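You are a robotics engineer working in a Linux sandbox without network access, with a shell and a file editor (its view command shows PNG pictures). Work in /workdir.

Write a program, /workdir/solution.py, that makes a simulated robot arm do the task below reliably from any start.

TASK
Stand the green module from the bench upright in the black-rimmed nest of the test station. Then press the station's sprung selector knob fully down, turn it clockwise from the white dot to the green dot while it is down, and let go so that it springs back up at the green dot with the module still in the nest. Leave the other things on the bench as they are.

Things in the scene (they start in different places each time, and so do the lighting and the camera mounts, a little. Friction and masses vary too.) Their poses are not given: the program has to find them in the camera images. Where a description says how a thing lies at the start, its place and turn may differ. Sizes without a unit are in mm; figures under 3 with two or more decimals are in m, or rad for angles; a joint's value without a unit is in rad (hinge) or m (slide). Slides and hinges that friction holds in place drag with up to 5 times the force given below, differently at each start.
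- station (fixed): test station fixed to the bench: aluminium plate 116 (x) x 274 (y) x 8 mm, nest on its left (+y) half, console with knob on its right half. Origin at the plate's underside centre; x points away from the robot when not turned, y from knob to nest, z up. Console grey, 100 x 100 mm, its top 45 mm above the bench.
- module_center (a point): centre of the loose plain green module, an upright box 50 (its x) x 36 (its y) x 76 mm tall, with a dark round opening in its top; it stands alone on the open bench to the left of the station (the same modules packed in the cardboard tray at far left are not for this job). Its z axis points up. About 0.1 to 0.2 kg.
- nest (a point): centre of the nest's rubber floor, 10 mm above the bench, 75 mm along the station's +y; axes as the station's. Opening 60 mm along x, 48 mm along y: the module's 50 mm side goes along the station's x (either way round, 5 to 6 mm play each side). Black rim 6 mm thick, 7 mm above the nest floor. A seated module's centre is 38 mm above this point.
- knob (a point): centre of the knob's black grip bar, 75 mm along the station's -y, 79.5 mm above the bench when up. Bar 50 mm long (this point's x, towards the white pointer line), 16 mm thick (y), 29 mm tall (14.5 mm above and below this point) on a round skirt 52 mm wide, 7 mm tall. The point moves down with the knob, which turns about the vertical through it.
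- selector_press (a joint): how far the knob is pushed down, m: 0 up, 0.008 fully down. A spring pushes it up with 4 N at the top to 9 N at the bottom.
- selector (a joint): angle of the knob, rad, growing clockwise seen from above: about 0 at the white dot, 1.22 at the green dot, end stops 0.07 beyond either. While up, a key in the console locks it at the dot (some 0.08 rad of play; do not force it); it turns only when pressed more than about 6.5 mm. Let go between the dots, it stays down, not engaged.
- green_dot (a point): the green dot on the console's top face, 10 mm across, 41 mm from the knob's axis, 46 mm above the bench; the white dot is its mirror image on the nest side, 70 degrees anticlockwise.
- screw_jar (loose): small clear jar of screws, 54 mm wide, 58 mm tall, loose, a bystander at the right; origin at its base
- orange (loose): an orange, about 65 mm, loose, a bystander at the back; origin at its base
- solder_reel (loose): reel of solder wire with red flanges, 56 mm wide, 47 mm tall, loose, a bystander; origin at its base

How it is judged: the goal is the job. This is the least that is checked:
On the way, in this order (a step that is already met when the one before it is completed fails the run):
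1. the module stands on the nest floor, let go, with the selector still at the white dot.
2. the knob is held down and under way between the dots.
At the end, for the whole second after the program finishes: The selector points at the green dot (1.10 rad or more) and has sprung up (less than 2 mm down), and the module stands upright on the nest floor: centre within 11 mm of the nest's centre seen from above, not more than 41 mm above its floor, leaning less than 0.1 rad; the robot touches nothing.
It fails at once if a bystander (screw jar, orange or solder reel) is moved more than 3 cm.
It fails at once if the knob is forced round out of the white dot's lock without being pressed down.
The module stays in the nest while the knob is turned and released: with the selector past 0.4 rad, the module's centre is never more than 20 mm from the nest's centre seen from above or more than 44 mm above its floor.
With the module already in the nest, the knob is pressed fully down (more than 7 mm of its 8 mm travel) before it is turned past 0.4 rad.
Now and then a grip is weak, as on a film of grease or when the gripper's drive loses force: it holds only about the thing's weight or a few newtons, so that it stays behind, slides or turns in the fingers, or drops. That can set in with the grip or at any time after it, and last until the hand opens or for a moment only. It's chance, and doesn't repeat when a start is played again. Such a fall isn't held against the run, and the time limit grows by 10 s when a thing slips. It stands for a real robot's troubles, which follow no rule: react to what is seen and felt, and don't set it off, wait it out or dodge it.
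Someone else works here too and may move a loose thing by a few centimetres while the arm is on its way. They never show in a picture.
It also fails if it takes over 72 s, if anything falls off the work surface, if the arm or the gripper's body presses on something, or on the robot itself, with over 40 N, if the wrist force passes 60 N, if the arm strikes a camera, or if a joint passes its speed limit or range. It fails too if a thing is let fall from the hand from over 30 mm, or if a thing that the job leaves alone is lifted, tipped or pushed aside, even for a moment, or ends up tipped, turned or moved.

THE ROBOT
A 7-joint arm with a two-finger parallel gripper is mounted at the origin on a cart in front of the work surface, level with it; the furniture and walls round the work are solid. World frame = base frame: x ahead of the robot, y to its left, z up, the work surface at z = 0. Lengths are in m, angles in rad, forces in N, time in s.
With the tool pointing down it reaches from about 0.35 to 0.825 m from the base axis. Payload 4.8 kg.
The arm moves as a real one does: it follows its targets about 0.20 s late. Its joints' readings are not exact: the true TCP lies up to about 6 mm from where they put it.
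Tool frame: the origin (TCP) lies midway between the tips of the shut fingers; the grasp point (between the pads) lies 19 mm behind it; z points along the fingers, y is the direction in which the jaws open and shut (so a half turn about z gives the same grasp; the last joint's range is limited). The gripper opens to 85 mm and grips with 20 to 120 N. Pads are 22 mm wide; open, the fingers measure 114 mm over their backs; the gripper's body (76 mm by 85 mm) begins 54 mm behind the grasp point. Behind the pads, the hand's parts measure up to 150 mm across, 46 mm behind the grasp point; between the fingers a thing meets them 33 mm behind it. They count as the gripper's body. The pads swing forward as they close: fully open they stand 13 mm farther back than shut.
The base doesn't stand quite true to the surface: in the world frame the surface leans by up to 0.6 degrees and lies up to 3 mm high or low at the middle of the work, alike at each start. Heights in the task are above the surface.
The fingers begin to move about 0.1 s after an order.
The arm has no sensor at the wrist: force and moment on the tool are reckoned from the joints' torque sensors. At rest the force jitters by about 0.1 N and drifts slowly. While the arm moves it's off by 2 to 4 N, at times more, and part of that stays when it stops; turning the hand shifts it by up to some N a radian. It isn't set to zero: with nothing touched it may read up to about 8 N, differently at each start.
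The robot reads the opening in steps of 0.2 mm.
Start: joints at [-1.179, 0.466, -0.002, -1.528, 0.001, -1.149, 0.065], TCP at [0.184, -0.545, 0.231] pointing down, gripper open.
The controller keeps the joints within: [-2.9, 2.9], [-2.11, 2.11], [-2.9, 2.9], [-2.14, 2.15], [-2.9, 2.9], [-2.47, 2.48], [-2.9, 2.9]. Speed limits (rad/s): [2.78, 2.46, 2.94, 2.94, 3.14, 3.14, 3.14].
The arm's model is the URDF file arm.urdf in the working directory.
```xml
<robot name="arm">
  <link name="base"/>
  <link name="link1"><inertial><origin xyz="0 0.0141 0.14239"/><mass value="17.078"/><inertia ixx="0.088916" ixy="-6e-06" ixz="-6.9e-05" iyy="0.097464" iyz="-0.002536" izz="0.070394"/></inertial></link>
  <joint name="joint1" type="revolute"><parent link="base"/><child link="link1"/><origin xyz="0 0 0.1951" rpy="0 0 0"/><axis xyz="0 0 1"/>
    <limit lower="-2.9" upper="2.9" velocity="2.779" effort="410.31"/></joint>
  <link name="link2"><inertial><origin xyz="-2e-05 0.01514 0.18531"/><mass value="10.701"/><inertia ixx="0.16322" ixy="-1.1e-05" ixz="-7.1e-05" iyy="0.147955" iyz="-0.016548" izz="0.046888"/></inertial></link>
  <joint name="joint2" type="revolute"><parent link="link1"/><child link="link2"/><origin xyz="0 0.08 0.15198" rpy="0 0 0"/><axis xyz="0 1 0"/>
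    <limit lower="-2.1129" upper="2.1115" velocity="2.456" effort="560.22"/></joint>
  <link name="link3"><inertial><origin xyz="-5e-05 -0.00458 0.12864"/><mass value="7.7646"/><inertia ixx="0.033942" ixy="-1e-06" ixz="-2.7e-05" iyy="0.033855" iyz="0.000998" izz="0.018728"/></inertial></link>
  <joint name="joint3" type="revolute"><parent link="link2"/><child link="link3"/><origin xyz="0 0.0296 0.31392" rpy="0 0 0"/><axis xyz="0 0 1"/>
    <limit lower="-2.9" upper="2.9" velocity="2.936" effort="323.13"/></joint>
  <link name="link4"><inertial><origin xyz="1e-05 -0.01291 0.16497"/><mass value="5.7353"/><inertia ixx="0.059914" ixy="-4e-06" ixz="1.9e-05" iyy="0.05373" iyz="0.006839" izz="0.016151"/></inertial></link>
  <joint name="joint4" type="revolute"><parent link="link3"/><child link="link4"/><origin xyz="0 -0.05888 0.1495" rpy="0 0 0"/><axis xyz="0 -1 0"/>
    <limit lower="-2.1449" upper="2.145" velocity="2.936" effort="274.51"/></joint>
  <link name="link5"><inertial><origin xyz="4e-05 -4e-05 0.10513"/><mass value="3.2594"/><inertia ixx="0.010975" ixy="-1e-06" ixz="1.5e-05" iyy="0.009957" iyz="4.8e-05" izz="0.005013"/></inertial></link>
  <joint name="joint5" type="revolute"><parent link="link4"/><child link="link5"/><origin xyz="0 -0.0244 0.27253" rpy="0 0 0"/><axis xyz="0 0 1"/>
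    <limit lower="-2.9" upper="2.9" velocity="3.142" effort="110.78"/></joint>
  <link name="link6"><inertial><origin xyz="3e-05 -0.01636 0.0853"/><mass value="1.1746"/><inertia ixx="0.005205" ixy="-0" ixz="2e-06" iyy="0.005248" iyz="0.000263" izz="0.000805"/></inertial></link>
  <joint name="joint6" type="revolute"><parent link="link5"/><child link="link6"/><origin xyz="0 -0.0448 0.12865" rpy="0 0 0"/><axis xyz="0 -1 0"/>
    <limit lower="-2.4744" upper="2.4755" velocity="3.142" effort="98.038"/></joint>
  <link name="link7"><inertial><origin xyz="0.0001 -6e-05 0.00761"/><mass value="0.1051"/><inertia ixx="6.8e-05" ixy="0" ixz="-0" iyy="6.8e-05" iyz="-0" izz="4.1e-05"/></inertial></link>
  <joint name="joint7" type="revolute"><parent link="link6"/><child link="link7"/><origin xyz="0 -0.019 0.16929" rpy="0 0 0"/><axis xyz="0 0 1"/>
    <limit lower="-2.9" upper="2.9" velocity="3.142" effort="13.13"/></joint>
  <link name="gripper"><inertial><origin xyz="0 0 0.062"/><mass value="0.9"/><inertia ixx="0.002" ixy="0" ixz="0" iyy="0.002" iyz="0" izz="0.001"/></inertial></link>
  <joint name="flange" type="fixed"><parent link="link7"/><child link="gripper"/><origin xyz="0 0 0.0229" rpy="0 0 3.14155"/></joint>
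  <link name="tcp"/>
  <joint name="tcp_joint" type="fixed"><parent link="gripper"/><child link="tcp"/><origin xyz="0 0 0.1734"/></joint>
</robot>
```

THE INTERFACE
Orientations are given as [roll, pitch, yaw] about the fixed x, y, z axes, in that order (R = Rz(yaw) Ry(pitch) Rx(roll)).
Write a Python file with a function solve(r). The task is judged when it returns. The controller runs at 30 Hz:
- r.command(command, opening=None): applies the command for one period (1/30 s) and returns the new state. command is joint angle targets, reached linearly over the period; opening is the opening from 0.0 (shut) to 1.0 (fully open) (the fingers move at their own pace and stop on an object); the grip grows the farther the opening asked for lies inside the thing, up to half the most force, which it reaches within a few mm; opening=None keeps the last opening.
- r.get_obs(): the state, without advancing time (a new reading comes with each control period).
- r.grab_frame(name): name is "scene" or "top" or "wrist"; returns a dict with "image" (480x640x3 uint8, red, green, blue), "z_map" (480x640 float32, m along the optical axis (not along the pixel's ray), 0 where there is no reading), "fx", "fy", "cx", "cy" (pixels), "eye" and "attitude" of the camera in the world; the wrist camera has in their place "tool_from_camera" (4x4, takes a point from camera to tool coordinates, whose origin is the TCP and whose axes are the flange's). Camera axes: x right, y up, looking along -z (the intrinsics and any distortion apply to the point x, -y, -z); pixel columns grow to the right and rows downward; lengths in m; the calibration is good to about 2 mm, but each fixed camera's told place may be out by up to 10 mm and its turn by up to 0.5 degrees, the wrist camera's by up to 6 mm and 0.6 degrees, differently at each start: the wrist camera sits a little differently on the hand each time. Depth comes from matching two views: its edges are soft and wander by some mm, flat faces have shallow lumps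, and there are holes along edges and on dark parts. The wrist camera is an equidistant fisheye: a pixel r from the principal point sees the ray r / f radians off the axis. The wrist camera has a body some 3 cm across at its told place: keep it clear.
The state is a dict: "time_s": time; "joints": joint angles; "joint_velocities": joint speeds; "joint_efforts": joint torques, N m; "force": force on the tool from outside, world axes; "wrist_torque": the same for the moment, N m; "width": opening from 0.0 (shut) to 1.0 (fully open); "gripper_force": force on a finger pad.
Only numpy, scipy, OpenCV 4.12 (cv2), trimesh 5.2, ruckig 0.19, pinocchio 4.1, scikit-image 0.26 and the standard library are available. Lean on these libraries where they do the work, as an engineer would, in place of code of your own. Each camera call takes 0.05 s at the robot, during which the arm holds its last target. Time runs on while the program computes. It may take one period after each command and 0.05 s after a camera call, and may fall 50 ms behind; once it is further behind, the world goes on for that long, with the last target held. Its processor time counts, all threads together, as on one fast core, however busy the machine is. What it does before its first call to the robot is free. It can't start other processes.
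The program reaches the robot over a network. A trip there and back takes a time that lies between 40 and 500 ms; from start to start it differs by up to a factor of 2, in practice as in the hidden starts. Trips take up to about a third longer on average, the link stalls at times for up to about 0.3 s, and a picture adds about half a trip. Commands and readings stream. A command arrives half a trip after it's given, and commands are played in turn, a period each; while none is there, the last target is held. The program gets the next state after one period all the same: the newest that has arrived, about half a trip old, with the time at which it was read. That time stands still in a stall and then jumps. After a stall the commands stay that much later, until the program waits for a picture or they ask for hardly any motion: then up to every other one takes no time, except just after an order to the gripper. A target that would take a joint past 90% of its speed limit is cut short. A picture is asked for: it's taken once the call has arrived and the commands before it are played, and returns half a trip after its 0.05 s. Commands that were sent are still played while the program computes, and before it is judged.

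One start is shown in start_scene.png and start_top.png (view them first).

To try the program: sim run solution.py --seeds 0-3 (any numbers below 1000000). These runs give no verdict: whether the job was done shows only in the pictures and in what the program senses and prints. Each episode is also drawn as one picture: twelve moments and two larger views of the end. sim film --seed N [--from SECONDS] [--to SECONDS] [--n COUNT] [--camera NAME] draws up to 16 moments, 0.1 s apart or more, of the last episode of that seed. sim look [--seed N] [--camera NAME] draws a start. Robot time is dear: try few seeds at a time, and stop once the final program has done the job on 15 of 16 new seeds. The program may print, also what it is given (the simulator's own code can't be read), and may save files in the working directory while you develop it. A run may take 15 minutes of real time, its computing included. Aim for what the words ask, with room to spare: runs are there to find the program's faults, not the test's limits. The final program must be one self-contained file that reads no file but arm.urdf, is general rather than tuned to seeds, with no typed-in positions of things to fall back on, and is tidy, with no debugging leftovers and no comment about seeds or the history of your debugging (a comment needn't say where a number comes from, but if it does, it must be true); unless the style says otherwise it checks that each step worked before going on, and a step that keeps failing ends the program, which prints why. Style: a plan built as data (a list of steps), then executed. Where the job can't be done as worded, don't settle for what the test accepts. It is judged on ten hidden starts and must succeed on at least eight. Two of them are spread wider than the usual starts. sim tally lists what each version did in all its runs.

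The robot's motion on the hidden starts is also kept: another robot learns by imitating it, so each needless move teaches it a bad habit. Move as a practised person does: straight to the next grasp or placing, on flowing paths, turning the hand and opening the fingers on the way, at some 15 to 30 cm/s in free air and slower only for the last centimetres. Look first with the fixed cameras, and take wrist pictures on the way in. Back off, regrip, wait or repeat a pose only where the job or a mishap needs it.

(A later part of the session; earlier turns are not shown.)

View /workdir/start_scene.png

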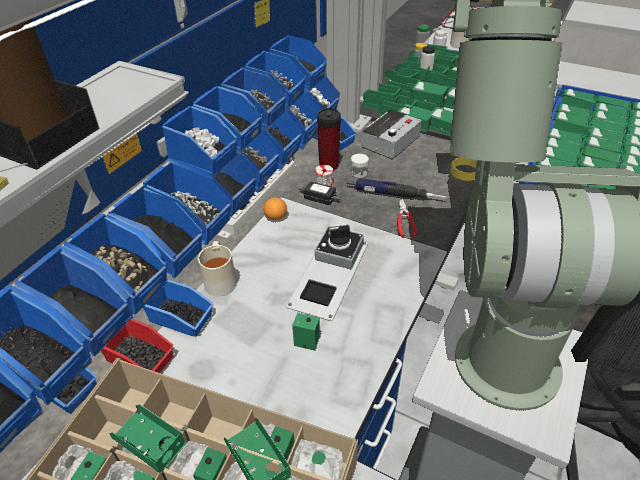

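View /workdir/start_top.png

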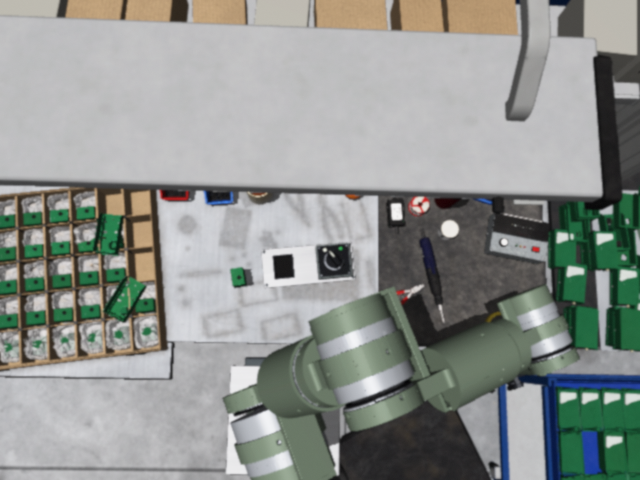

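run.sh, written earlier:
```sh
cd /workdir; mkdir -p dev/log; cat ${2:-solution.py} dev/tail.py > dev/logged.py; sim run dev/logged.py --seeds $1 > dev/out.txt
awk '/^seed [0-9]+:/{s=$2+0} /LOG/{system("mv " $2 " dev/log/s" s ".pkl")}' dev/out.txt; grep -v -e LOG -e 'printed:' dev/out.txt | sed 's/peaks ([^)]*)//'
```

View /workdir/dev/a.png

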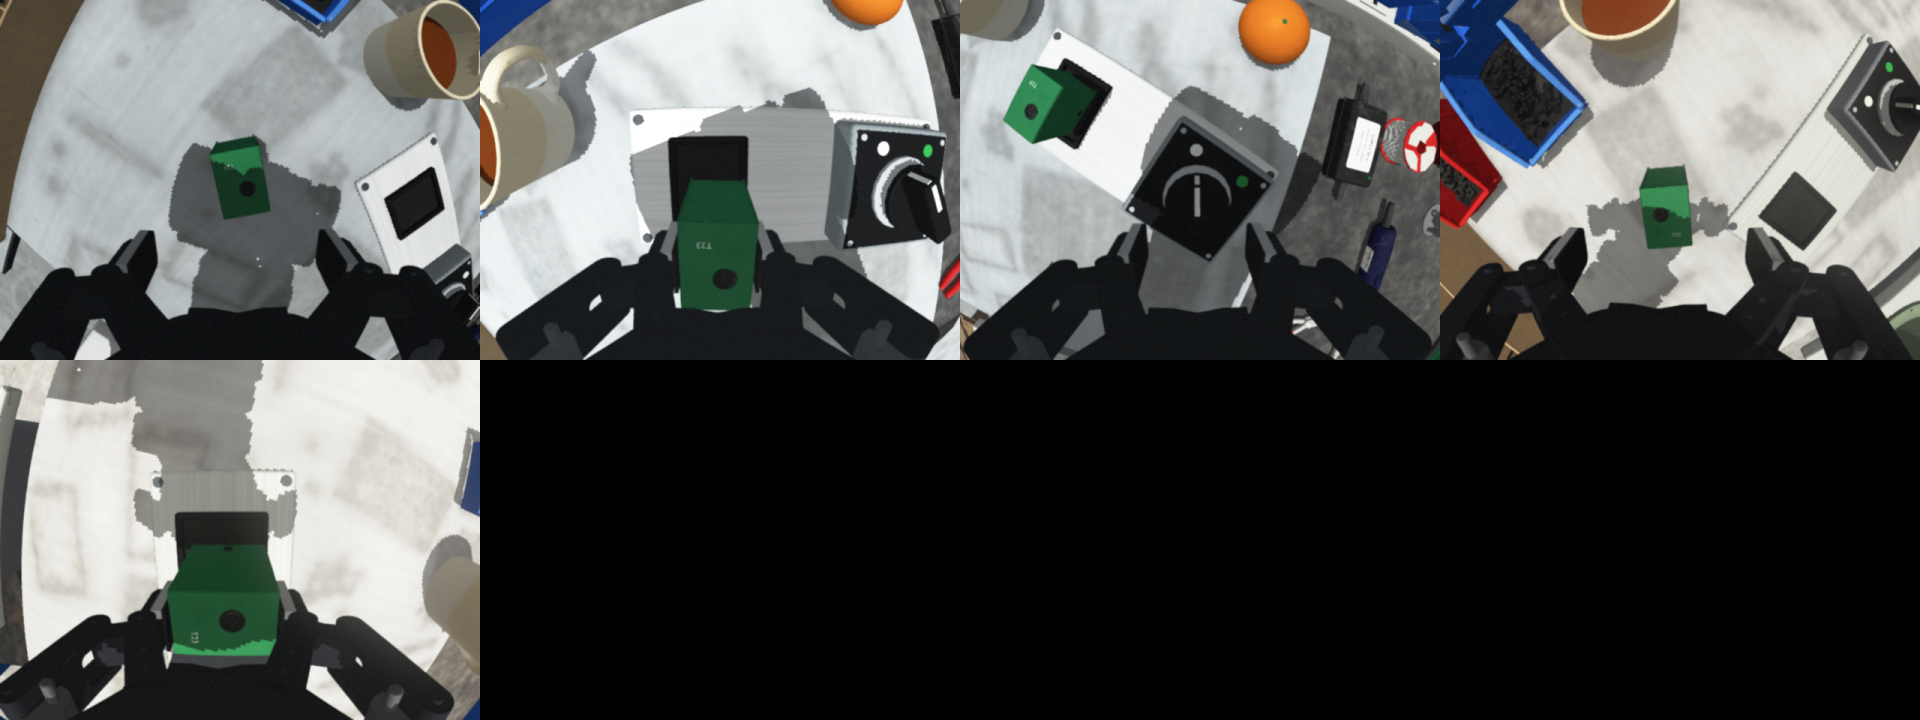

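```bash
cd /workdir; python dev/trace.py 1 6.9 7.3 2;python dev/trace.py 1 10.2 30 2; cat > dev/ident.py <<'E'
import sys,pickle,numpy as np,cv2
from scipy import signal,optimize
np.set_printoptions(precision=3,suppress=True,linewidth=200)
img=np.full((1200,1800,3),255,'u1')
for n,s in enumerate(sys.argv[1:]):
    L=pickle.load(open('dev/log/s%s.pkl'%s,'rb'))['cmd'];t=np.array([c[2]['time_s'] for c in L]);U=np.array([c[0] for c in L]);Q=np.array([c[2]['joints'] for c in L])
    print(s,'gaps',[(round(t[i],2),round(d,2)) for i,d in enumerate(np.diff(t)) if d>.06])
    g=np.arange(0,t[-1],.004)
    for r,j in enumerate((0,1,3,5,6)):
        def sim(p):
            u=np.interp(g-p[0],t,U[:,j])-U[0,j];b,a=signal.bilinear([p[1]**2],[1,2*p[2]*p[1],p[1]**2],250);return np.interp(t,g,signal.lfilter(b,a,u))+U[0,j]-Q[:,j]
        o=optimize.least_squares(sim,[.2,15,.8],loss='soft_l1',f_scale=.001);p=o.x;print(j+1,p,'lag %.3f'%(p[0]+2*p[2]/p[1]),'res mrad',np.percentile(abs(o.fun),[50,90])*1e3)
        if n==0:
            for y,c in((o.fun*2e4,(0,0,255)),(np.gradient(U[:,j])*30*250,(0,160,0)),(np.array([c[2]['joint_velocities'][j] for c in L])*250,(255,0,0))):
                cv2.polylines(img,[np.int32(np.c_[t*1800/t[-1],120+240*r-np.clip(y,-118,118)])],0,c)
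cv2.imwrite('dev/b.png',img)
E
python dev/ident.py 0 1
```

View /workdir/dev/b.png

```text
6.91 [ 41.9  59.5] [ 524.5  168.1   41.9   59.5] F [-0.5  5.5 -0.9] Mz 0.38 op 38.0 w 68.1 g 0.0
6.97 [ 41.9  59.5] [ 524.8  168.2   41.7   59.6] F [ 0.7  5.8 -0.1] Mz 0.32 op 38.0 w 65.5 g 0.0
7.04 [ 41.9  59.5] [ 525.1  168.3   41.6   59.6] F [ 0.7  5.3 -0.3] Mz 0.28 op 38.0 w 55.0 g 0.0
7.11 [ 41.9  59.5] [ 525.4  168.4   41.7   59.6] F [-3.4  5.4 54.1] Mz 0.32 op 38.0 w 49.0 g 63.3
7.17 [ 42.0  59.5] [ 525.4  168.4   41.8   59.6] F [-3.9  5.4 44.5] Mz 0.31 op 38.0 w 49.0 g 62.0
7.24 [ 42.6  59.5] [ 525.4  168.4   41.8   59.6] F [-3.9  5.3 43.9] Mz 0.32 op 38.0 w 49.0 g 62.0
10.25 [  56.3  108.0] [ 426.4   63.1   69.0  107.9] F [-3.2  3.1 -1.9] Mz 0.27 op 38.0 w 49.0 g 62.0
10.32 [  54.6  108.0] [ 425.0   63.8   66.1  107.9] F [-3.4  3.6 -1.1] Mz 0.28 op 38.0 w 49.0 g 62.0
10.38 [  53.0  108.0] [ 424.0   64.6   63.5  108.0] F [-3.6  3.5 -0.5] Mz 0.29 op 38.0 w 49.0 g 62.0
10.45 [  51.9  108.0] [ 423.4   65.4   61.2  108.0] F [-2.9  4.0  0.3] Mz 0.23 op 38.0 w 49.0 g 62.0
10.52 [  51.2  108.0] [ 423.3   65.9   59.3  108.0] F [-2.5  5.0  0.1] Mz 0.19 op 38.0 w 49.0 g 62.0
10.58 [  50.9  108.0] [ 423.3   66.3   57.7  108.1] F [-3.0  5.0 -1.0] Mz 0.25 op 38.0 w 49.0 g 62.0
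10.65 [  50.8  108.0] [ 423.5   66.4   56.1  108.1] F [-3.0  4.5 -1.3] Mz 0.25 op 38.0 w 49.0 g 62.0
10.71 [  50.8  108.0] [ 423.5   66.5   54.7  108.1] F [-3.0  3.8 -1.5] Mz 0.25 op 38.0 w 49.0 g 62.0
10.78 [  50.8  108.0] [ 423.4   66.5   53.1  108.1] F [-2.4  3.5 -0.7] Mz 0.20 op 38.0 w 49.0 g 62.0
10.85 [  50.8  108.0] [ 423.3   66.5   51.9  108.1] F [-2.2  4.2 -0.8] Mz 0.16 op 38.0 w 49.0 g 62.0
0 gaps [(np.float64(3.69), np.float64(0.31)), (np.float64(7.91), np.float64(0.25)), (np.float64(9.45), np.float64(0.08)), (np.float64(12.4), np.float64(0.26))]
1 [ 0.198 14.757  0.882] lag 0.318 res mrad [0.264 4.249]
2 [ 0.236 10.882  0.407] lag 0.311 res mrad [ 1.802 10.97 ]
4 [ 0.238 20.491  0.949] lag 0.331 res mrad [1.678 7.309]
6 [ 0.226 73.112  3.537] lag 0.323 res mrad [0.694 2.619]
7 [ 0.176 16.693  1.148] lag 0.314 res mrad [0.226 1.465]
1 gaps [(np.float64(4.13), np.float64(0.44)), (np.float64(9.07), np.float64(0.38))]
1 [ 0.266 13.58   0.895] lag 0.398 res mrad [0.244 5.651]
2 [ 0.307 10.816  0.46 ] lag 0.392 res mrad [ 1.273 11.554]
4 [ 0.311 26.516  1.342] lag 0.412 res mrad [ 1.767 10.185]
6 [ 0.262 11.363  0.858] lag 0.413 res mrad [1.643 6.283]
7 [ 0.254 16.293  1.152] lag 0.395 res mrad [0.407 1.82 ]
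```

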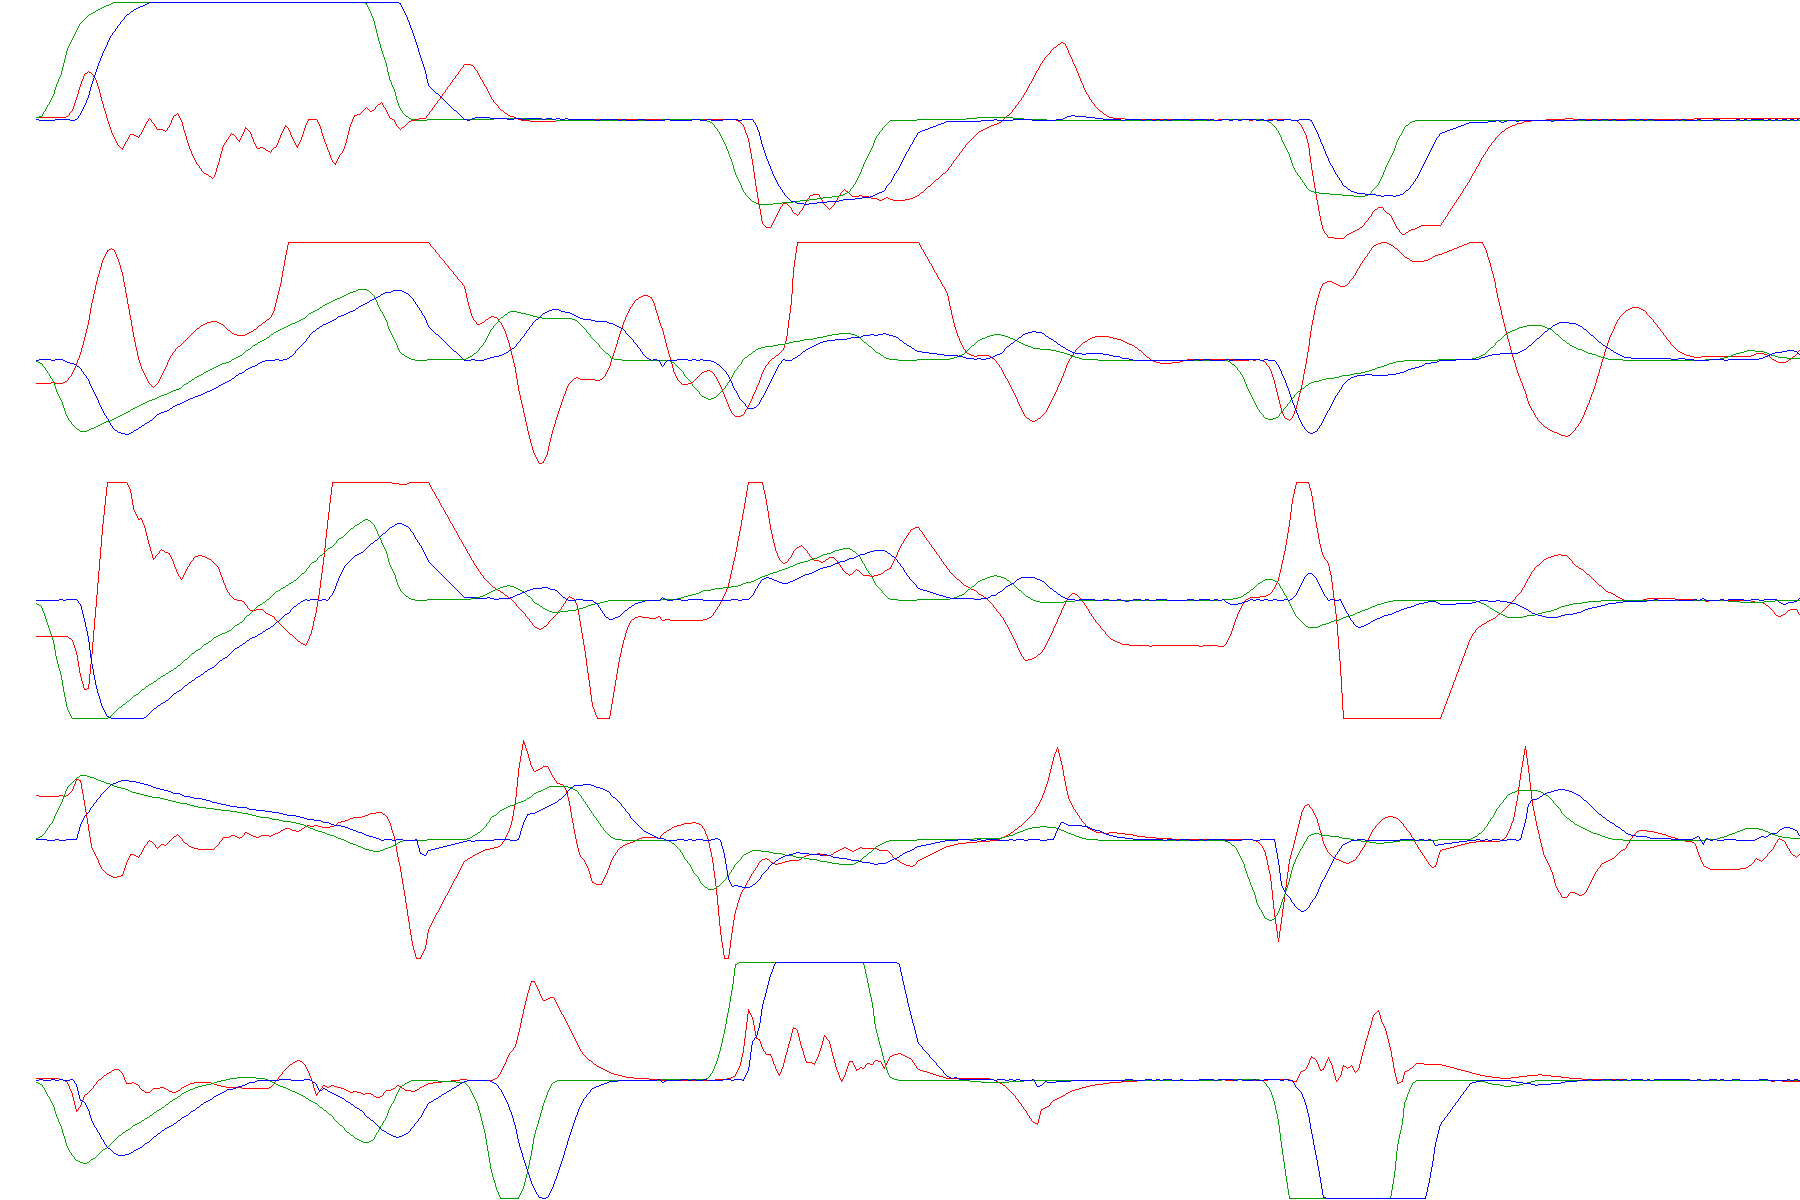

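```bash
cd /workdir; cat > dev/ed.py <<'E'
s=open('/workdir/solution.py').read()
def rep(a,b):
    global s
    assert s.count(a)==1,(s.count(a),a); s=s.replace(a,b)
def between(a,b,new):
    global s
    i=s.index(a);j=s.index(b,i) if b else len(s);s=s[:i]+new+s[j:]
def save(): open('/workdir/solution.py','w').write(s)
E
PYTHONPATH=dev python - <<'E'
from ed import *
rep("from scipy.optimize","from scipy.interpolate import CubicHermiteSpline\nfrom scipy.optimize")
rep("import Counter, namedtuple","import Counter, deque, namedtuple")
rep("FAST, CARRY, NEAR, GENTLE = 0.28, 0.18, 0.10, 0.03 ","FAST, CARRY, NEAR, GENTLE, FEELING = 0.28, 0.18, 0.10, 0.03, 0.0035 ")
between("    def settle(","\n\ndef hand_clearance",'''    def off_target(self):
        return np.linalg.norm(self.tool[:3, 3] - self.pose[:3])

    def settle(self, tolerance):
        self.wait(lambda: self.off_target() < tolerance
                  and abs(wrap(yaw_of(self.tool) - self.pose[3])) < 5 * tolerance, 0.7)

    def feel_down(self, legs, depth):
        """Follow the legs, then creep down by up to `depth` until something hard is met."""
        start = legs[-1][0]
        recent = deque(maxlen=20)

        def touched():
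            recent.append(self.force[2])
            return recent[-1] - np.median(recent) > 6

        if self.move([*legs, (raised(start, -depth), FEELING)], stop=touched):
            return False
        self.pose = at_height(self.pose, self.tool[2, 3])
        return True

    def close_on(self, width):
        """Close to a light grip; the pads swing forward, so the last millimetres are slow."""
        for opening in np.arange(width + 0.003, width - 0.002, -0.0006):
            self.command(self.pose, opening)

    def picture(self, camera):
        """A camera's frame, and the tool's pose at the moment it was taken."""
        before = self.state
        frame = self.robot.grab_frame(camera)
        self.state = self.robot.get_obs()
        while self.state["time_s"] < before["time_s"] + 0.1:
            self.command(self.pose)
        times, joints, speeds = ([state[key] for state in (before, self.state)]
                                 for key in ("time_s", "joints", "joint_velocities"))
        # Between the readings lie two half trips, then the camera's 0.05 s and a third half trip.
        taken = times[0] + (times[1] - times[0] - 0.05) * 2 / 3
        return frame, self.forward(CubicHermiteSpline(times, joints, speeds)(taken))
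''')
rep("frame = self.arm.picture(camera)","frame, _ = self.arm.picture(camera)")
rep('''        self.arm.settle(0.02)
        frame = self.arm.picture("wrist")''','''        self.arm.settle(0.006)
        frame, tool = self.arm.picture("wrist")''')
rep("View(frame, self.arm.tool @ self.mount)","View(frame, tool @ self.mount)")
rep("foot = to_local(arm.tool, apply","foot = to_local(view.pose @ np.linalg.inv(self.mount), apply")
rep('''        obstacles = view.points[(distance < 0.13) & (view.points[:, 2] < top[2, 3] + 0.035)
''','''        obstacles = view.points[(distance > 0.025) & (distance < 0.13) & (view.points[:, 2] < top[2, 3] + 0.035)
''')
rep("            return turning +","            print('   grasp', round(grasp.pose[3], 2), grasp.width, round(room, 4))\n            return turning +")
between('        arm.wait(lambda: arm.state["gripper_force"] > 25',"\n    def module_lost",'''        arm.settle(0.004)
        arm.close_on(width)
''')
rep("(hover, CARRY)], stop=self.module_lost)","(hover, CARRY)], stop=self.module_lost)")
between("        held = arm.move(","        view = self.wrist",'''        ground = arm.pose[2]
        for pose in arm.path([(at_height(arm.pose, height), NEAR), (hover, CARRY)]):
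            arm.command(pose, self.grasp.width - 0.012 if pose[2] > ground + 0.012 else None)
            require(not self.module_lost(), "the module slipped out of the fingers")
''')
between("        free = arm.force\n        arm.move([(raised(self.target","        opening = self",'''        touched = arm.feel_down([(raised(self.target, 0.010), NEAR / 2), (raised(self.target, 0.0035), GENTLE / 2)], 0.009)
        print("floor", touched, arm.pose[2] - self.target[2], arm.tool[:2, 3] - self.target[:2])
''')
between("        grip = raised(self.knob","\n    def turn_knob",'''        grip = raised(self.knob_pose(), 0.001)
        arm.move([(raised(grip, 0.04), NEAR), (raised(grip, 0.008), NEAR), (grip, GENTLE)], BAR_THICKNESS + 0.014)
        arm.settle(0.002)
        arm.close_on(BAR_THICKNESS)
        touched = arm.feel_down([(raised(grip, -0.003), GENTLE / 2)], 0.010)
        print("bottom", touched, arm.pose[2] - self.knob_pose()[2])
''')
rep('''        arm.settle()

    def release''','''        arm.settle(0.002)

    def release''')
save()
E
bash dev/run.sh 0-1; python dev/trace.py 0 5.5 6.8 3;python dev/trace.py 0 10 11.6 3; python dev/trace.py 0 14.5 22 3
```

```text
seed 0: ran (22.57 s, 0.11 s of it while the program computed)
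  : {'wrist_N': 37.87, 'joint_speed': 0.32}
       grasp 0.7 0.036 inf
       grasp 2.27 0.05 inf
       grasp -0.87 0.05 inf
    survey 0.1583
       grasp 0.89 0.036 0.0166
       grasp 2.46 0.05 0.0298
       grasp -2.25 0.036 0.0166
       grasp -0.68 0.05 0.0298
    reach_for_module 3.9583
    grasp_module 5.7333
    foot [-0.0006  0.0001  0.045 ] [0.0493 0.0351] [-0.0151  0.0019  0.9999]
    carry_module 8.1583
    floor True -0.0007387303728786446 [0.001  0.0002]
    seat_module 11.2917
    seated [ 0.001  -0.0008  0.0753] [0.0488 0.0348] [-0.0124 -0.0114  0.9999] (np.float64(0.021910006971106566), np.float64(-7.293899546575999e-05))
    reach_for_knob 13.625
    bottom True -0.005622559229893562
    press_knob 17.225
    turn_knob 19.4917
    knob (np.float64(1.1781718170992437), np.float64(-9.15917484727094e-05))
    release_knob 21.2167
seed 1: ran (24.21 s, 0.2 s of it while the program computed)
  : {'wrist_N': 42.27, 'joint_speed': 0.46}
       grasp -0.61 0.036 0.0873
       grasp 0.96 0.05 0.0613
       grasp 2.53 0.036 0.0873
       grasp -2.18 0.05 0.0613
    survey 0.25
       grasp 2.61 0.036 -0.0008
       grasp -2.1 0.05 0.0335
       grasp -0.53 0.036 -0.0008
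       grasp 1.04 0.05 0.0335
    reach_for_module 4.4833
    grasp_module 7.1333
    foot [0.0005 0.0002 0.0437] [0.0499 0.0362] [-0.0076 -0.011   0.9999]
    carry_module 9.5417
    floor True -0.00020384032942782904 [-0.0001  0.0002]
    seat_module 12.4167
    seated [ 0.0018 -0.002   0.0727] [0.0489 0.0355] [-0.0114  0.0021  0.9999] (np.float64(-0.007209772978553519), np.float64(-0.000508894768801671))
    reach_for_knob 14.7333
    bottom True -0.00579343551364446
    press_knob 18.5333
    turn_knob 20.7583
    knob (np.float64(1.2266145323434743), np.float64(-0.00037552828127369875))
    release_knob 22.8167
seed 0 drawn, picture: /workdir/pics/film_11_0.png
seed 1 drawn, picture: /workdir/pics/film_11_1.png
2 run
5.53 [ 42.7  50.8] [ 486.3  152.9   42.9   50.8] F [-4.5 -6.4 -3.0] Mz 0.35 op 37.8 w 54.0 g 0.0
5.62 [ 42.7  50.8] [ 486.8  153.1   42.6   50.8] F [-5.0 -5.8 -3.2] Mz 0.36 op 36.0 w 54.0 g 0.0
5.73 [ 42.7  50.8] [ 486.9  153.1   42.6   50.8] F [-4.7 -6.2 -2.9] Mz 0.36 op 34.2 w 42.1 g 0.0
5.83 [ 43.0  50.8] [ 486.8  153.1   42.5   50.8] F [-4.2 -6.3 -2.3] Mz 0.35 op 34.2 w 36.1 g 0.5
5.92 [ 45.1  50.8] [ 487.0  153.1   42.6   50.8] F [-9.4 -8.3 30.9] Mz 0.24 op 34.2 w 35.3 g 46.9
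6.03 [ 50.5  50.8] [ 486.9  153.1   42.6   50.8] F [-9.7 -8.2 34.5] Mz 0.23 op 34.2 w 35.3 g 48.8
6.13 [ 58.8  50.8] [ 486.9  153.1   42.7   50.8] F [-8.4 -8.9 21.2] Mz 0.26 op 24.0 w 35.3 g 48.5
6.23 [ 67.7  50.4] [ 487.3  153.3   43.5   50.8] F [-3.5 -6.7 -6.0] Mz 0.36 op 24.0 w 35.1 g 48.9
6.33 [ 74.2  48.4] [ 484.4  152.1   47.3   50.8] F [-3.9 -4.5 -6.2] Mz 0.27 op 24.0 w 34.9 g 62.2
6.43 [ 77.3  44.3] [ 482.4  151.3   55.1   50.8] F [-4.5 -5.3 -5.1] Mz 0.32 op 24.0 w 34.9 g 62.2
6.53 [ 78.0  38.7] [ 482.5  151.3   64.1   50.4] F [-5.4 -5.6 -5.9] Mz 0.36 op 24.0 w 34.9 g 62.2
6.62 [ 78.0  32.6] [ 487.5  149.0   73.7   48.5] F [-6.2 -3.6 -4.3] Mz 0.36 op 24.0 w 34.9 g 62.2
6.73 [ 78.0  26.6] [ 494.3  139.0   79.2   44.4] F [-4.9 -3.9 -5.6] Mz 0.31 op 24.0 w 34.9 g 62.2
10.06 [ 54.9 -19.2] [583.0 -31.7  56.6 -19.2] F [-4.0 -1.5 -3.4] Mz 0.13 op 24.0 w 34.9 g 62.3
10.15 [ 54.5 -19.2] [583.1 -31.7  56.4 -19.2] F [-3.5 -1.1 -3.1] Mz 0.11 op 24.0 w 34.9 g 62.3
10.25 [ 54.2 -19.2] [583.2 -31.7  56.0 -19.2] F [-3.6 -1.4 -3.4] Mz 0.09 op 24.0 w 34.9 g 62.3
10.36 [ 53.8 -19.2] [583.2 -31.7  55.6 -19.2] F [-3.5 -1.8 -3.0] Mz 0.10 op 24.0 w 34.9 g 62.3
10.46 [ 53.5 -19.2] [583.3 -31.7  55.2 -19.2] F [-3.4 -0.9 -3.5] Mz 0.11 op 24.0 w 34.9 g 62.3
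10.55 [ 53.1 -19.2] [583.4 -31.7  55.0 -19.2] F [-3.7 -0.6 -3.4] Mz 0.13 op 24.0 w 34.9 g 62.3
10.66 [ 52.8 -19.2] [583.5 -31.7  54.6 -19.2] F [-3.1 -1.0 -3.3] Mz 0.09 op 24.0 w 34.9 g 62.3
10.76 [ 52.4 -19.2] [583.6 -31.7  54.4 -19.2] F [-3.7 -0.7 -2.9] Mz 0.13 op 24.0 w 34.9 g 62.3
10.86 [ 52.1 -19.2] [583.7 -31.7  54.0 -19.2] F [-3.3 -0.3 -2.3] Mz 0.13 op 24.0 w 34.9 g 62.3
10.95 [ 51.8 -19.2] [582.9 -31.7  53.4 -19.2] F [-1.6 -0.1  5.4] Mz 0.11 op 24.0 w 34.9 g 63.7
11.05 [ 53.4 -19.2] [583.0 -31.8  53.3 -19.2] F [-3.1 -0.8 17.8] Mz 0.13 op 54.0 w 34.9 g 65.3
11.15 [ 53.4 -19.2] [583.0 -31.8  53.3 -19.2] F [-3.1 -0.9 17.7] Mz 0.12 op 54.0 w 34.9 g 65.3
11.26 [ 53.4 -19.2] [582.9 -31.7  53.2 -19.2] F [-3.4 -0.3 -2.1] Mz 0.14 op 54.0 w 39.6 g 0.0
11.35 [ 53.6 -19.2] [582.5 -31.7  53.0 -19.2] F [-4.4  0.3 -2.9] Mz 0.19 op 54.0 w 52.8 g 0.0
11.45 [ 55.9 -19.2] [582.4 -31.7  53.0 -19.2] F [-4.2  0.2 -2.9] Mz 0.17 op 54.0 w 54.0 g 0.0
11.56 [ 63.8 -19.2] [582.4 -31.7  53.0 -19.2] F [-4.1  0.2 -2.8] Mz 0.16 op 54.0 w 54.0 g 0.0
14.59 [ 67.6  15.8] [ 530.4 -174.2   82.3   15.8] F [-5.7 -3.0 -4.1] Mz 0.28 op 30.0 w 29.9 g 0.0
14.68 [ 65.9  15.8] [ 530.4 -174.2   75.6   15.8] F [-5.1 -1.0 -4.8] Mz 0.25 op 30.0 w 29.9 g 0.0
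14.79 [ 65.2  15.8] [ 530.7 -174.3   70.4   15.8] F [-4.6 -1.9 -3.7] Mz 0.22 op 30.0 w 29.9 g 0.0
14.88 [ 65.1  15.8] [ 531.2 -174.4   68.1   15.8] F [-4.2 -2.8 -2.9] Mz 0.21 op 30.0 w 29.9 g 0.0
14.99 [ 65.1  15.8] [ 531.8 -174.6   66.8   15.8] F [-4.9 -2.1 -2.8] Mz 0.23 op 30.0 w 29.9 g 0.0
15.08 [ 65.1  15.8] [ 532.0 -174.6   66.3   15.8] F [-5.2 -2.3 -2.5] Mz 0.25 op 17.8 w 29.9 g 0.0
15.19 [ 65.1  15.8] [ 532.1 -174.6   66.1   15.8] F [-5.6 -2.5 -2.1] Mz 0.27 op 16.0 w 29.9 g 0.0
15.29 [ 65.1  15.8] [ 532.3 -174.7   65.9   15.8] F [-3.8 -6.0  5.2] Mz 0.26 op 14.2 w 19.4 g 4.1
15.39 [ 65.1  15.8] [ 532.2 -174.7   65.7   15.8] F [-5.1 -3.8  1.2] Mz 0.24 op 14.2 w 16.2 g 2.0
15.49 [ 64.8  15.8] [ 532.1 -174.7   65.5   15.8] F [-4.4 -3.0  1.3] Mz 0.22 op 14.2 w 15.2 g 46.8
15.59 [ 64.1  15.8] [ 532.1 -174.6   65.4   15.8] F [-2.9 -3.9  1.3] Mz 0.20 op 14.2 w 15.2 g 48.5
15.69 [ 63.1  15.8] [ 532.0 -174.6   65.3   15.8] F [-1.4 -3.8  1.3] Mz 0.17 op 14.2 w 15.2 g 48.5
15.78 [ 62.3  15.8] [ 532.1 -174.7   65.1   15.8] F [-3.7 -2.5  1.1] Mz 0.18 op 14.2 w 15.2 g 48.6
15.88 [ 61.7  15.8] [ 532.2 -174.7   64.5   15.8] F [-5.2 -1.8  1.8] Mz 0.20 op 14.2 w 15.2 g 48.6
15.99 [ 61.3  15.8] [ 532.1 -174.6   63.4   15.8] F [-3.5 -1.9  2.3] Mz 0.21 op 14.2 w 15.2 g 48.7
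16.09 [ 61.0  15.8] [ 532.0 -174.6   62.3   15.8] F [-1.6 -2.1  3.1] Mz 0.20 op 14.2 w 15.2 g 48.8
16.18 [ 60.6  15.8] [ 532.0 -174.6   61.7   15.8] F [-1.9 -2.4  3.3] Mz 0.18 op 14.2 w 15.2 g 48.8
16.28 [ 60.3  15.8] [ 532.1 -174.6   61.3   15.8] F [-2.6 -2.0  4.0] Mz 0.21 op 14.2 w 15.2 g 48.8
16.39 [ 59.9  15.8] [ 532.1 -174.6   61.0   15.8] F [-3.1 -2.3  4.4] Mz 0.24 op 14.2 w 15.2 g 48.8
16.48 [ 59.6  15.8] [ 532.1 -174.6   60.7   15.8] F [-2.6 -2.0  4.3] Mz 0.20 op 14.2 w 15.2 g 48.8
16.58 [ 59.2  15.8] [ 532.1 -174.6   60.4   15.8] F [-2.3 -1.9  4.4] Mz 0.20 op 14.2 w 15.2 g 48.9
16.68 [ 58.9  15.8] [ 532.1 -174.6   60.1   15.8] F [-2.7 -1.7  4.3] Mz 0.21 op 14.2 w 15.2 g 48.9
16.79 [ 58.5  15.8] [ 532.1 -174.6   59.9   15.8] F [-2.8 -1.6  3.9] Mz 0.21 op 14.2 w 15.2 g 49.0
16.89 [ 58.2  15.8] [ 532.1 -174.6   59.6   15.8] F [-2.3 -2.0  4.7] Mz 0.20 op 14.2 w 15.2 g 49.0
16.98 [ 57.8  15.8] [ 532.1 -174.7   59.3   15.8] F [-2.3 -2.3  4.7] Mz 0.19 op 14.2 w 15.2 g 49.0
17.08 [ 57.5  15.8] [ 532.1 -174.6   58.9   15.8] F [-2.4 -2.0  5.8] Mz 0.19 op 14.2 w 15.2 g 49.1
17.18 [ 57.1  15.8] [ 532.1 -174.7   58.6   15.8] F [-2.7 -1.9  9.6] Mz 0.20 op 14.2 w 15.2 g 49.8
17.29 [ 58.5  15.8] [ 532.2 -174.7   58.5   15.8] F [-4.0 -1.5 20.2] Mz 0.18 op 14.2 w 15.2 g 51.6
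17.39 [ 58.5  15.1] [ 532.2 -174.7   58.4   15.8] F [-5.3 -1.2 22.4] Mz 0.18 op 14.2 w 15.2 g 51.9
17.49 [ 58.5  12.9] [ 532.3 -174.7   58.4   15.8] F [-6.6 -1.2 29.6] Mz 0.19 op 14.2 w 15.2 g 53.1
17.59 [ 58.5   9.0] [ 532.3 -174.7   58.4   15.8] F [-6.6 -1.1 29.6] Mz 0.19 op 14.2 w 15.2 g 53.2
17.68 [ 58.5   4.1] [ 532.3 -174.7   58.4   15.7] F [-6.8 -1.0 29.5] Mz 0.33 op 14.2 w 15.2 g 53.2
17.78 [58.5 -1.0] [ 532.3 -174.7   58.4   14.4] F [-7.0  0.4 30.5] Mz 0.36 op 14.2 w 15.2 g 53.2
17.89 [58.5 -6.0] [ 532.3 -174.7   58.4   11.5] F [-5.0  0.1 28.3] Mz 0.29 op 14.2 w 15.2 g 53.2
17.98 [ 58.5 -11.0] [ 532.3 -174.8   58.4    7.9] F [-4.8 -2.3 31.0] Mz 0.27 op 14.2 w 15.2 g 53.2
18.08 [ 58.5 -16.1] [ 532.3 -174.8   58.4    3.3] F [-3.7 -1.1 30.5] Mz 0.24 op 14.2 w 15.2 g 53.2
18.18 [ 58.5 -21.1] [ 532.3 -174.8   58.4   -1.6] F [-4.7 -2.5 27.4] Mz 0.30 op 14.2 w 15.2 g 53.2
18.29 [ 58.5 -26.1] [ 532.3 -174.8   58.4   -7.0] F [-2.6 -4.7 28.2] Mz 0.20 op 14.2 w 15.2 g 53.2
18.39 [ 58.5 -31.2] [ 532.3 -174.8   58.4  -12.0] F [-3.8 -6.0 28.9] Mz 0.23 op 14.2 w 15.2 g 53.2
18.49 [ 58.5 -36.2] [ 532.3 -174.8   58.4  -17.0] F [-2.7 -5.3 29.6] Mz 0.22 op 14.2 w 15.2 g 53.2
18.58 [ 58.5 -41.2] [ 532.3 -174.8   58.4  -21.6] F [-2.9 -6.2 28.8] Mz 0.21 op 14.2 w 15.2 g 53.2
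18.68 [ 58.5 -46.2] [ 532.3 -174.9   58.4  -26.7] F [-5.2 -5.5 28.1] Mz 0.34 op 14.2 w 15.2 g 53.2
18.78 [ 58.5 -50.6] [ 532.3 -174.9   58.4  -31.7] F [-3.5 -6.4 27.6] Mz 0.27 op 14.2 w 15.2 g 53.2
18.88 [ 58.5 -53.4] [ 532.3 -174.9   58.4  -36.7] F [ -1.9 -10.0  27.5] Mz 0.11 op 14.2 w 15.2 g 53.3
18.99 [ 58.5 -54.5] [ 532.3 -174.9   58.4  -42.1] F [ -3.4 -10.2  26.8] Mz 0.16 op 14.2 w 15.2 g 53.3
19.08 [ 58.5 -54.7] [ 532.3 -174.9   58.4  -46.4] F [ -2.8 -10.5  28.2] Mz 0.16 op 14.2 w 15.2 g 53.4
19.19 [ 58.5 -54.7] [ 532.3 -174.9   58.4  -50.4] F [-5.5 -8.9 27.3] Mz 0.29 op 14.2 w 15.2 g 53.4
19.28 [ 58.5 -54.7] [ 532.3 -174.9   58.4  -52.5] F [-4.2 -9.5 27.2] Mz 0.25 op 14.2 w 15.2 g 53.4
19.38 [ 58.5 -54.7] [ 532.2 -174.9   58.4  -53.7] F [ -5.7 -10.5  26.4] Mz 0.24 op 14.2 w 15.2 g 53.5
19.49 [ 58.5 -54.7] [ 532.2 -174.9   58.4  -54.2] F [ -4.8 -10.6  27.0] Mz 0.23 op 14.2 w 15.2 g 53.5
19.59 [ 58.5 -54.7] [ 532.2 -174.9   58.4  -54.3] F [-4.3 -9.9 27.3] Mz 0.25 op 28.0 w 15.2 g 53.5
19.68 [ 58.5 -54.7] [ 532.2 -174.9   58.4  -54.4] F [-4.4 -9.9 27.7] Mz 0.24 op 28.0 w 15.2 g 53.5
19.78 [ 58.5 -54.7] [ 532.0 -174.8   58.2  -54.4] F [-5.7 -0.9  5.0] Mz 0.14 op 28.0 w 24.7 g 4.0
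19.89 [ 58.7 -54.7] [ 532.1 -174.8   58.2  -54.4] F [-5.9 -0.7  4.9] Mz 0.14 op 28.0 w 27.9 g 3.9
19.99 [ 59.7 -54.7] [ 532.1 -174.8   58.2  -54.4] F [-5.8 -0.7  5.0] Mz 0.13 op 28.0 w 27.9 g 3.9
20.08 [ 61.7 -54.7] [ 532.1 -174.8   58.2  -54.4] F [-5.9 -0.7  4.9] Mz 0.15 op 28.0 w 27.9 g 3.9
20.18 [ 64.9 -54.7] [ 532.0 -174.8   58.2  -54.4] F [-5.8 -0.7  4.9] Mz 0.15 op 28.0 w 27.9 g 3.9
20.28 [ 71.0 -54.7] [ 532.1 -174.8   58.2  -54.4] F [-5.9 -0.8  5.0] Mz 0.13 op 28.0 w 27.9 g 3.9
20.38 [ 81.8 -54.7] [ 531.8 -174.8   58.2  -54.4] F [-3.2 -1.8  4.9] Mz 0.08 op 28.0 w 27.9 g 3.9
20.48 [ 96.7 -54.7] [ 530.7 -174.4   59.1  -54.4] F [ 7.8 -0.6  3.4] Mz 0.01 op 28.0 w 27.9 g 3.6
20.59 [111.3 -54.7] [ 527.8 -173.6   63.5  -54.4] F [ 4.5  2.4 -1.3] Mz 0.10 op 28.0 w 27.9 g 1.3
20.69 [120.8 -54.7] [ 523.1 -172.4   72.2  -54.5] F [-0.6  2.4 -5.1] Mz 0.08 op 28.0 w 27.9 g 0.0
20.78 [124.5 -54.7] [ 524.5 -172.8   86.8  -54.5] F [-2.0  3.1 -4.1] Mz 0.16 op 28.0 w 27.9 g 0.0
20.88 [125.0 -54.7] [ 530.1 -174.2  106.3  -54.6] F [-2.3  2.1 -3.9] Mz 0.14 op 28.0 w 27.9 g 0.0
20.98 [125.0 -54.7] [ 533.8 -175.1  121.1  -54.6] F [-1.1  2.1 -1.5] Mz 0.13 op 28.0 w 27.9 g 0.0
```

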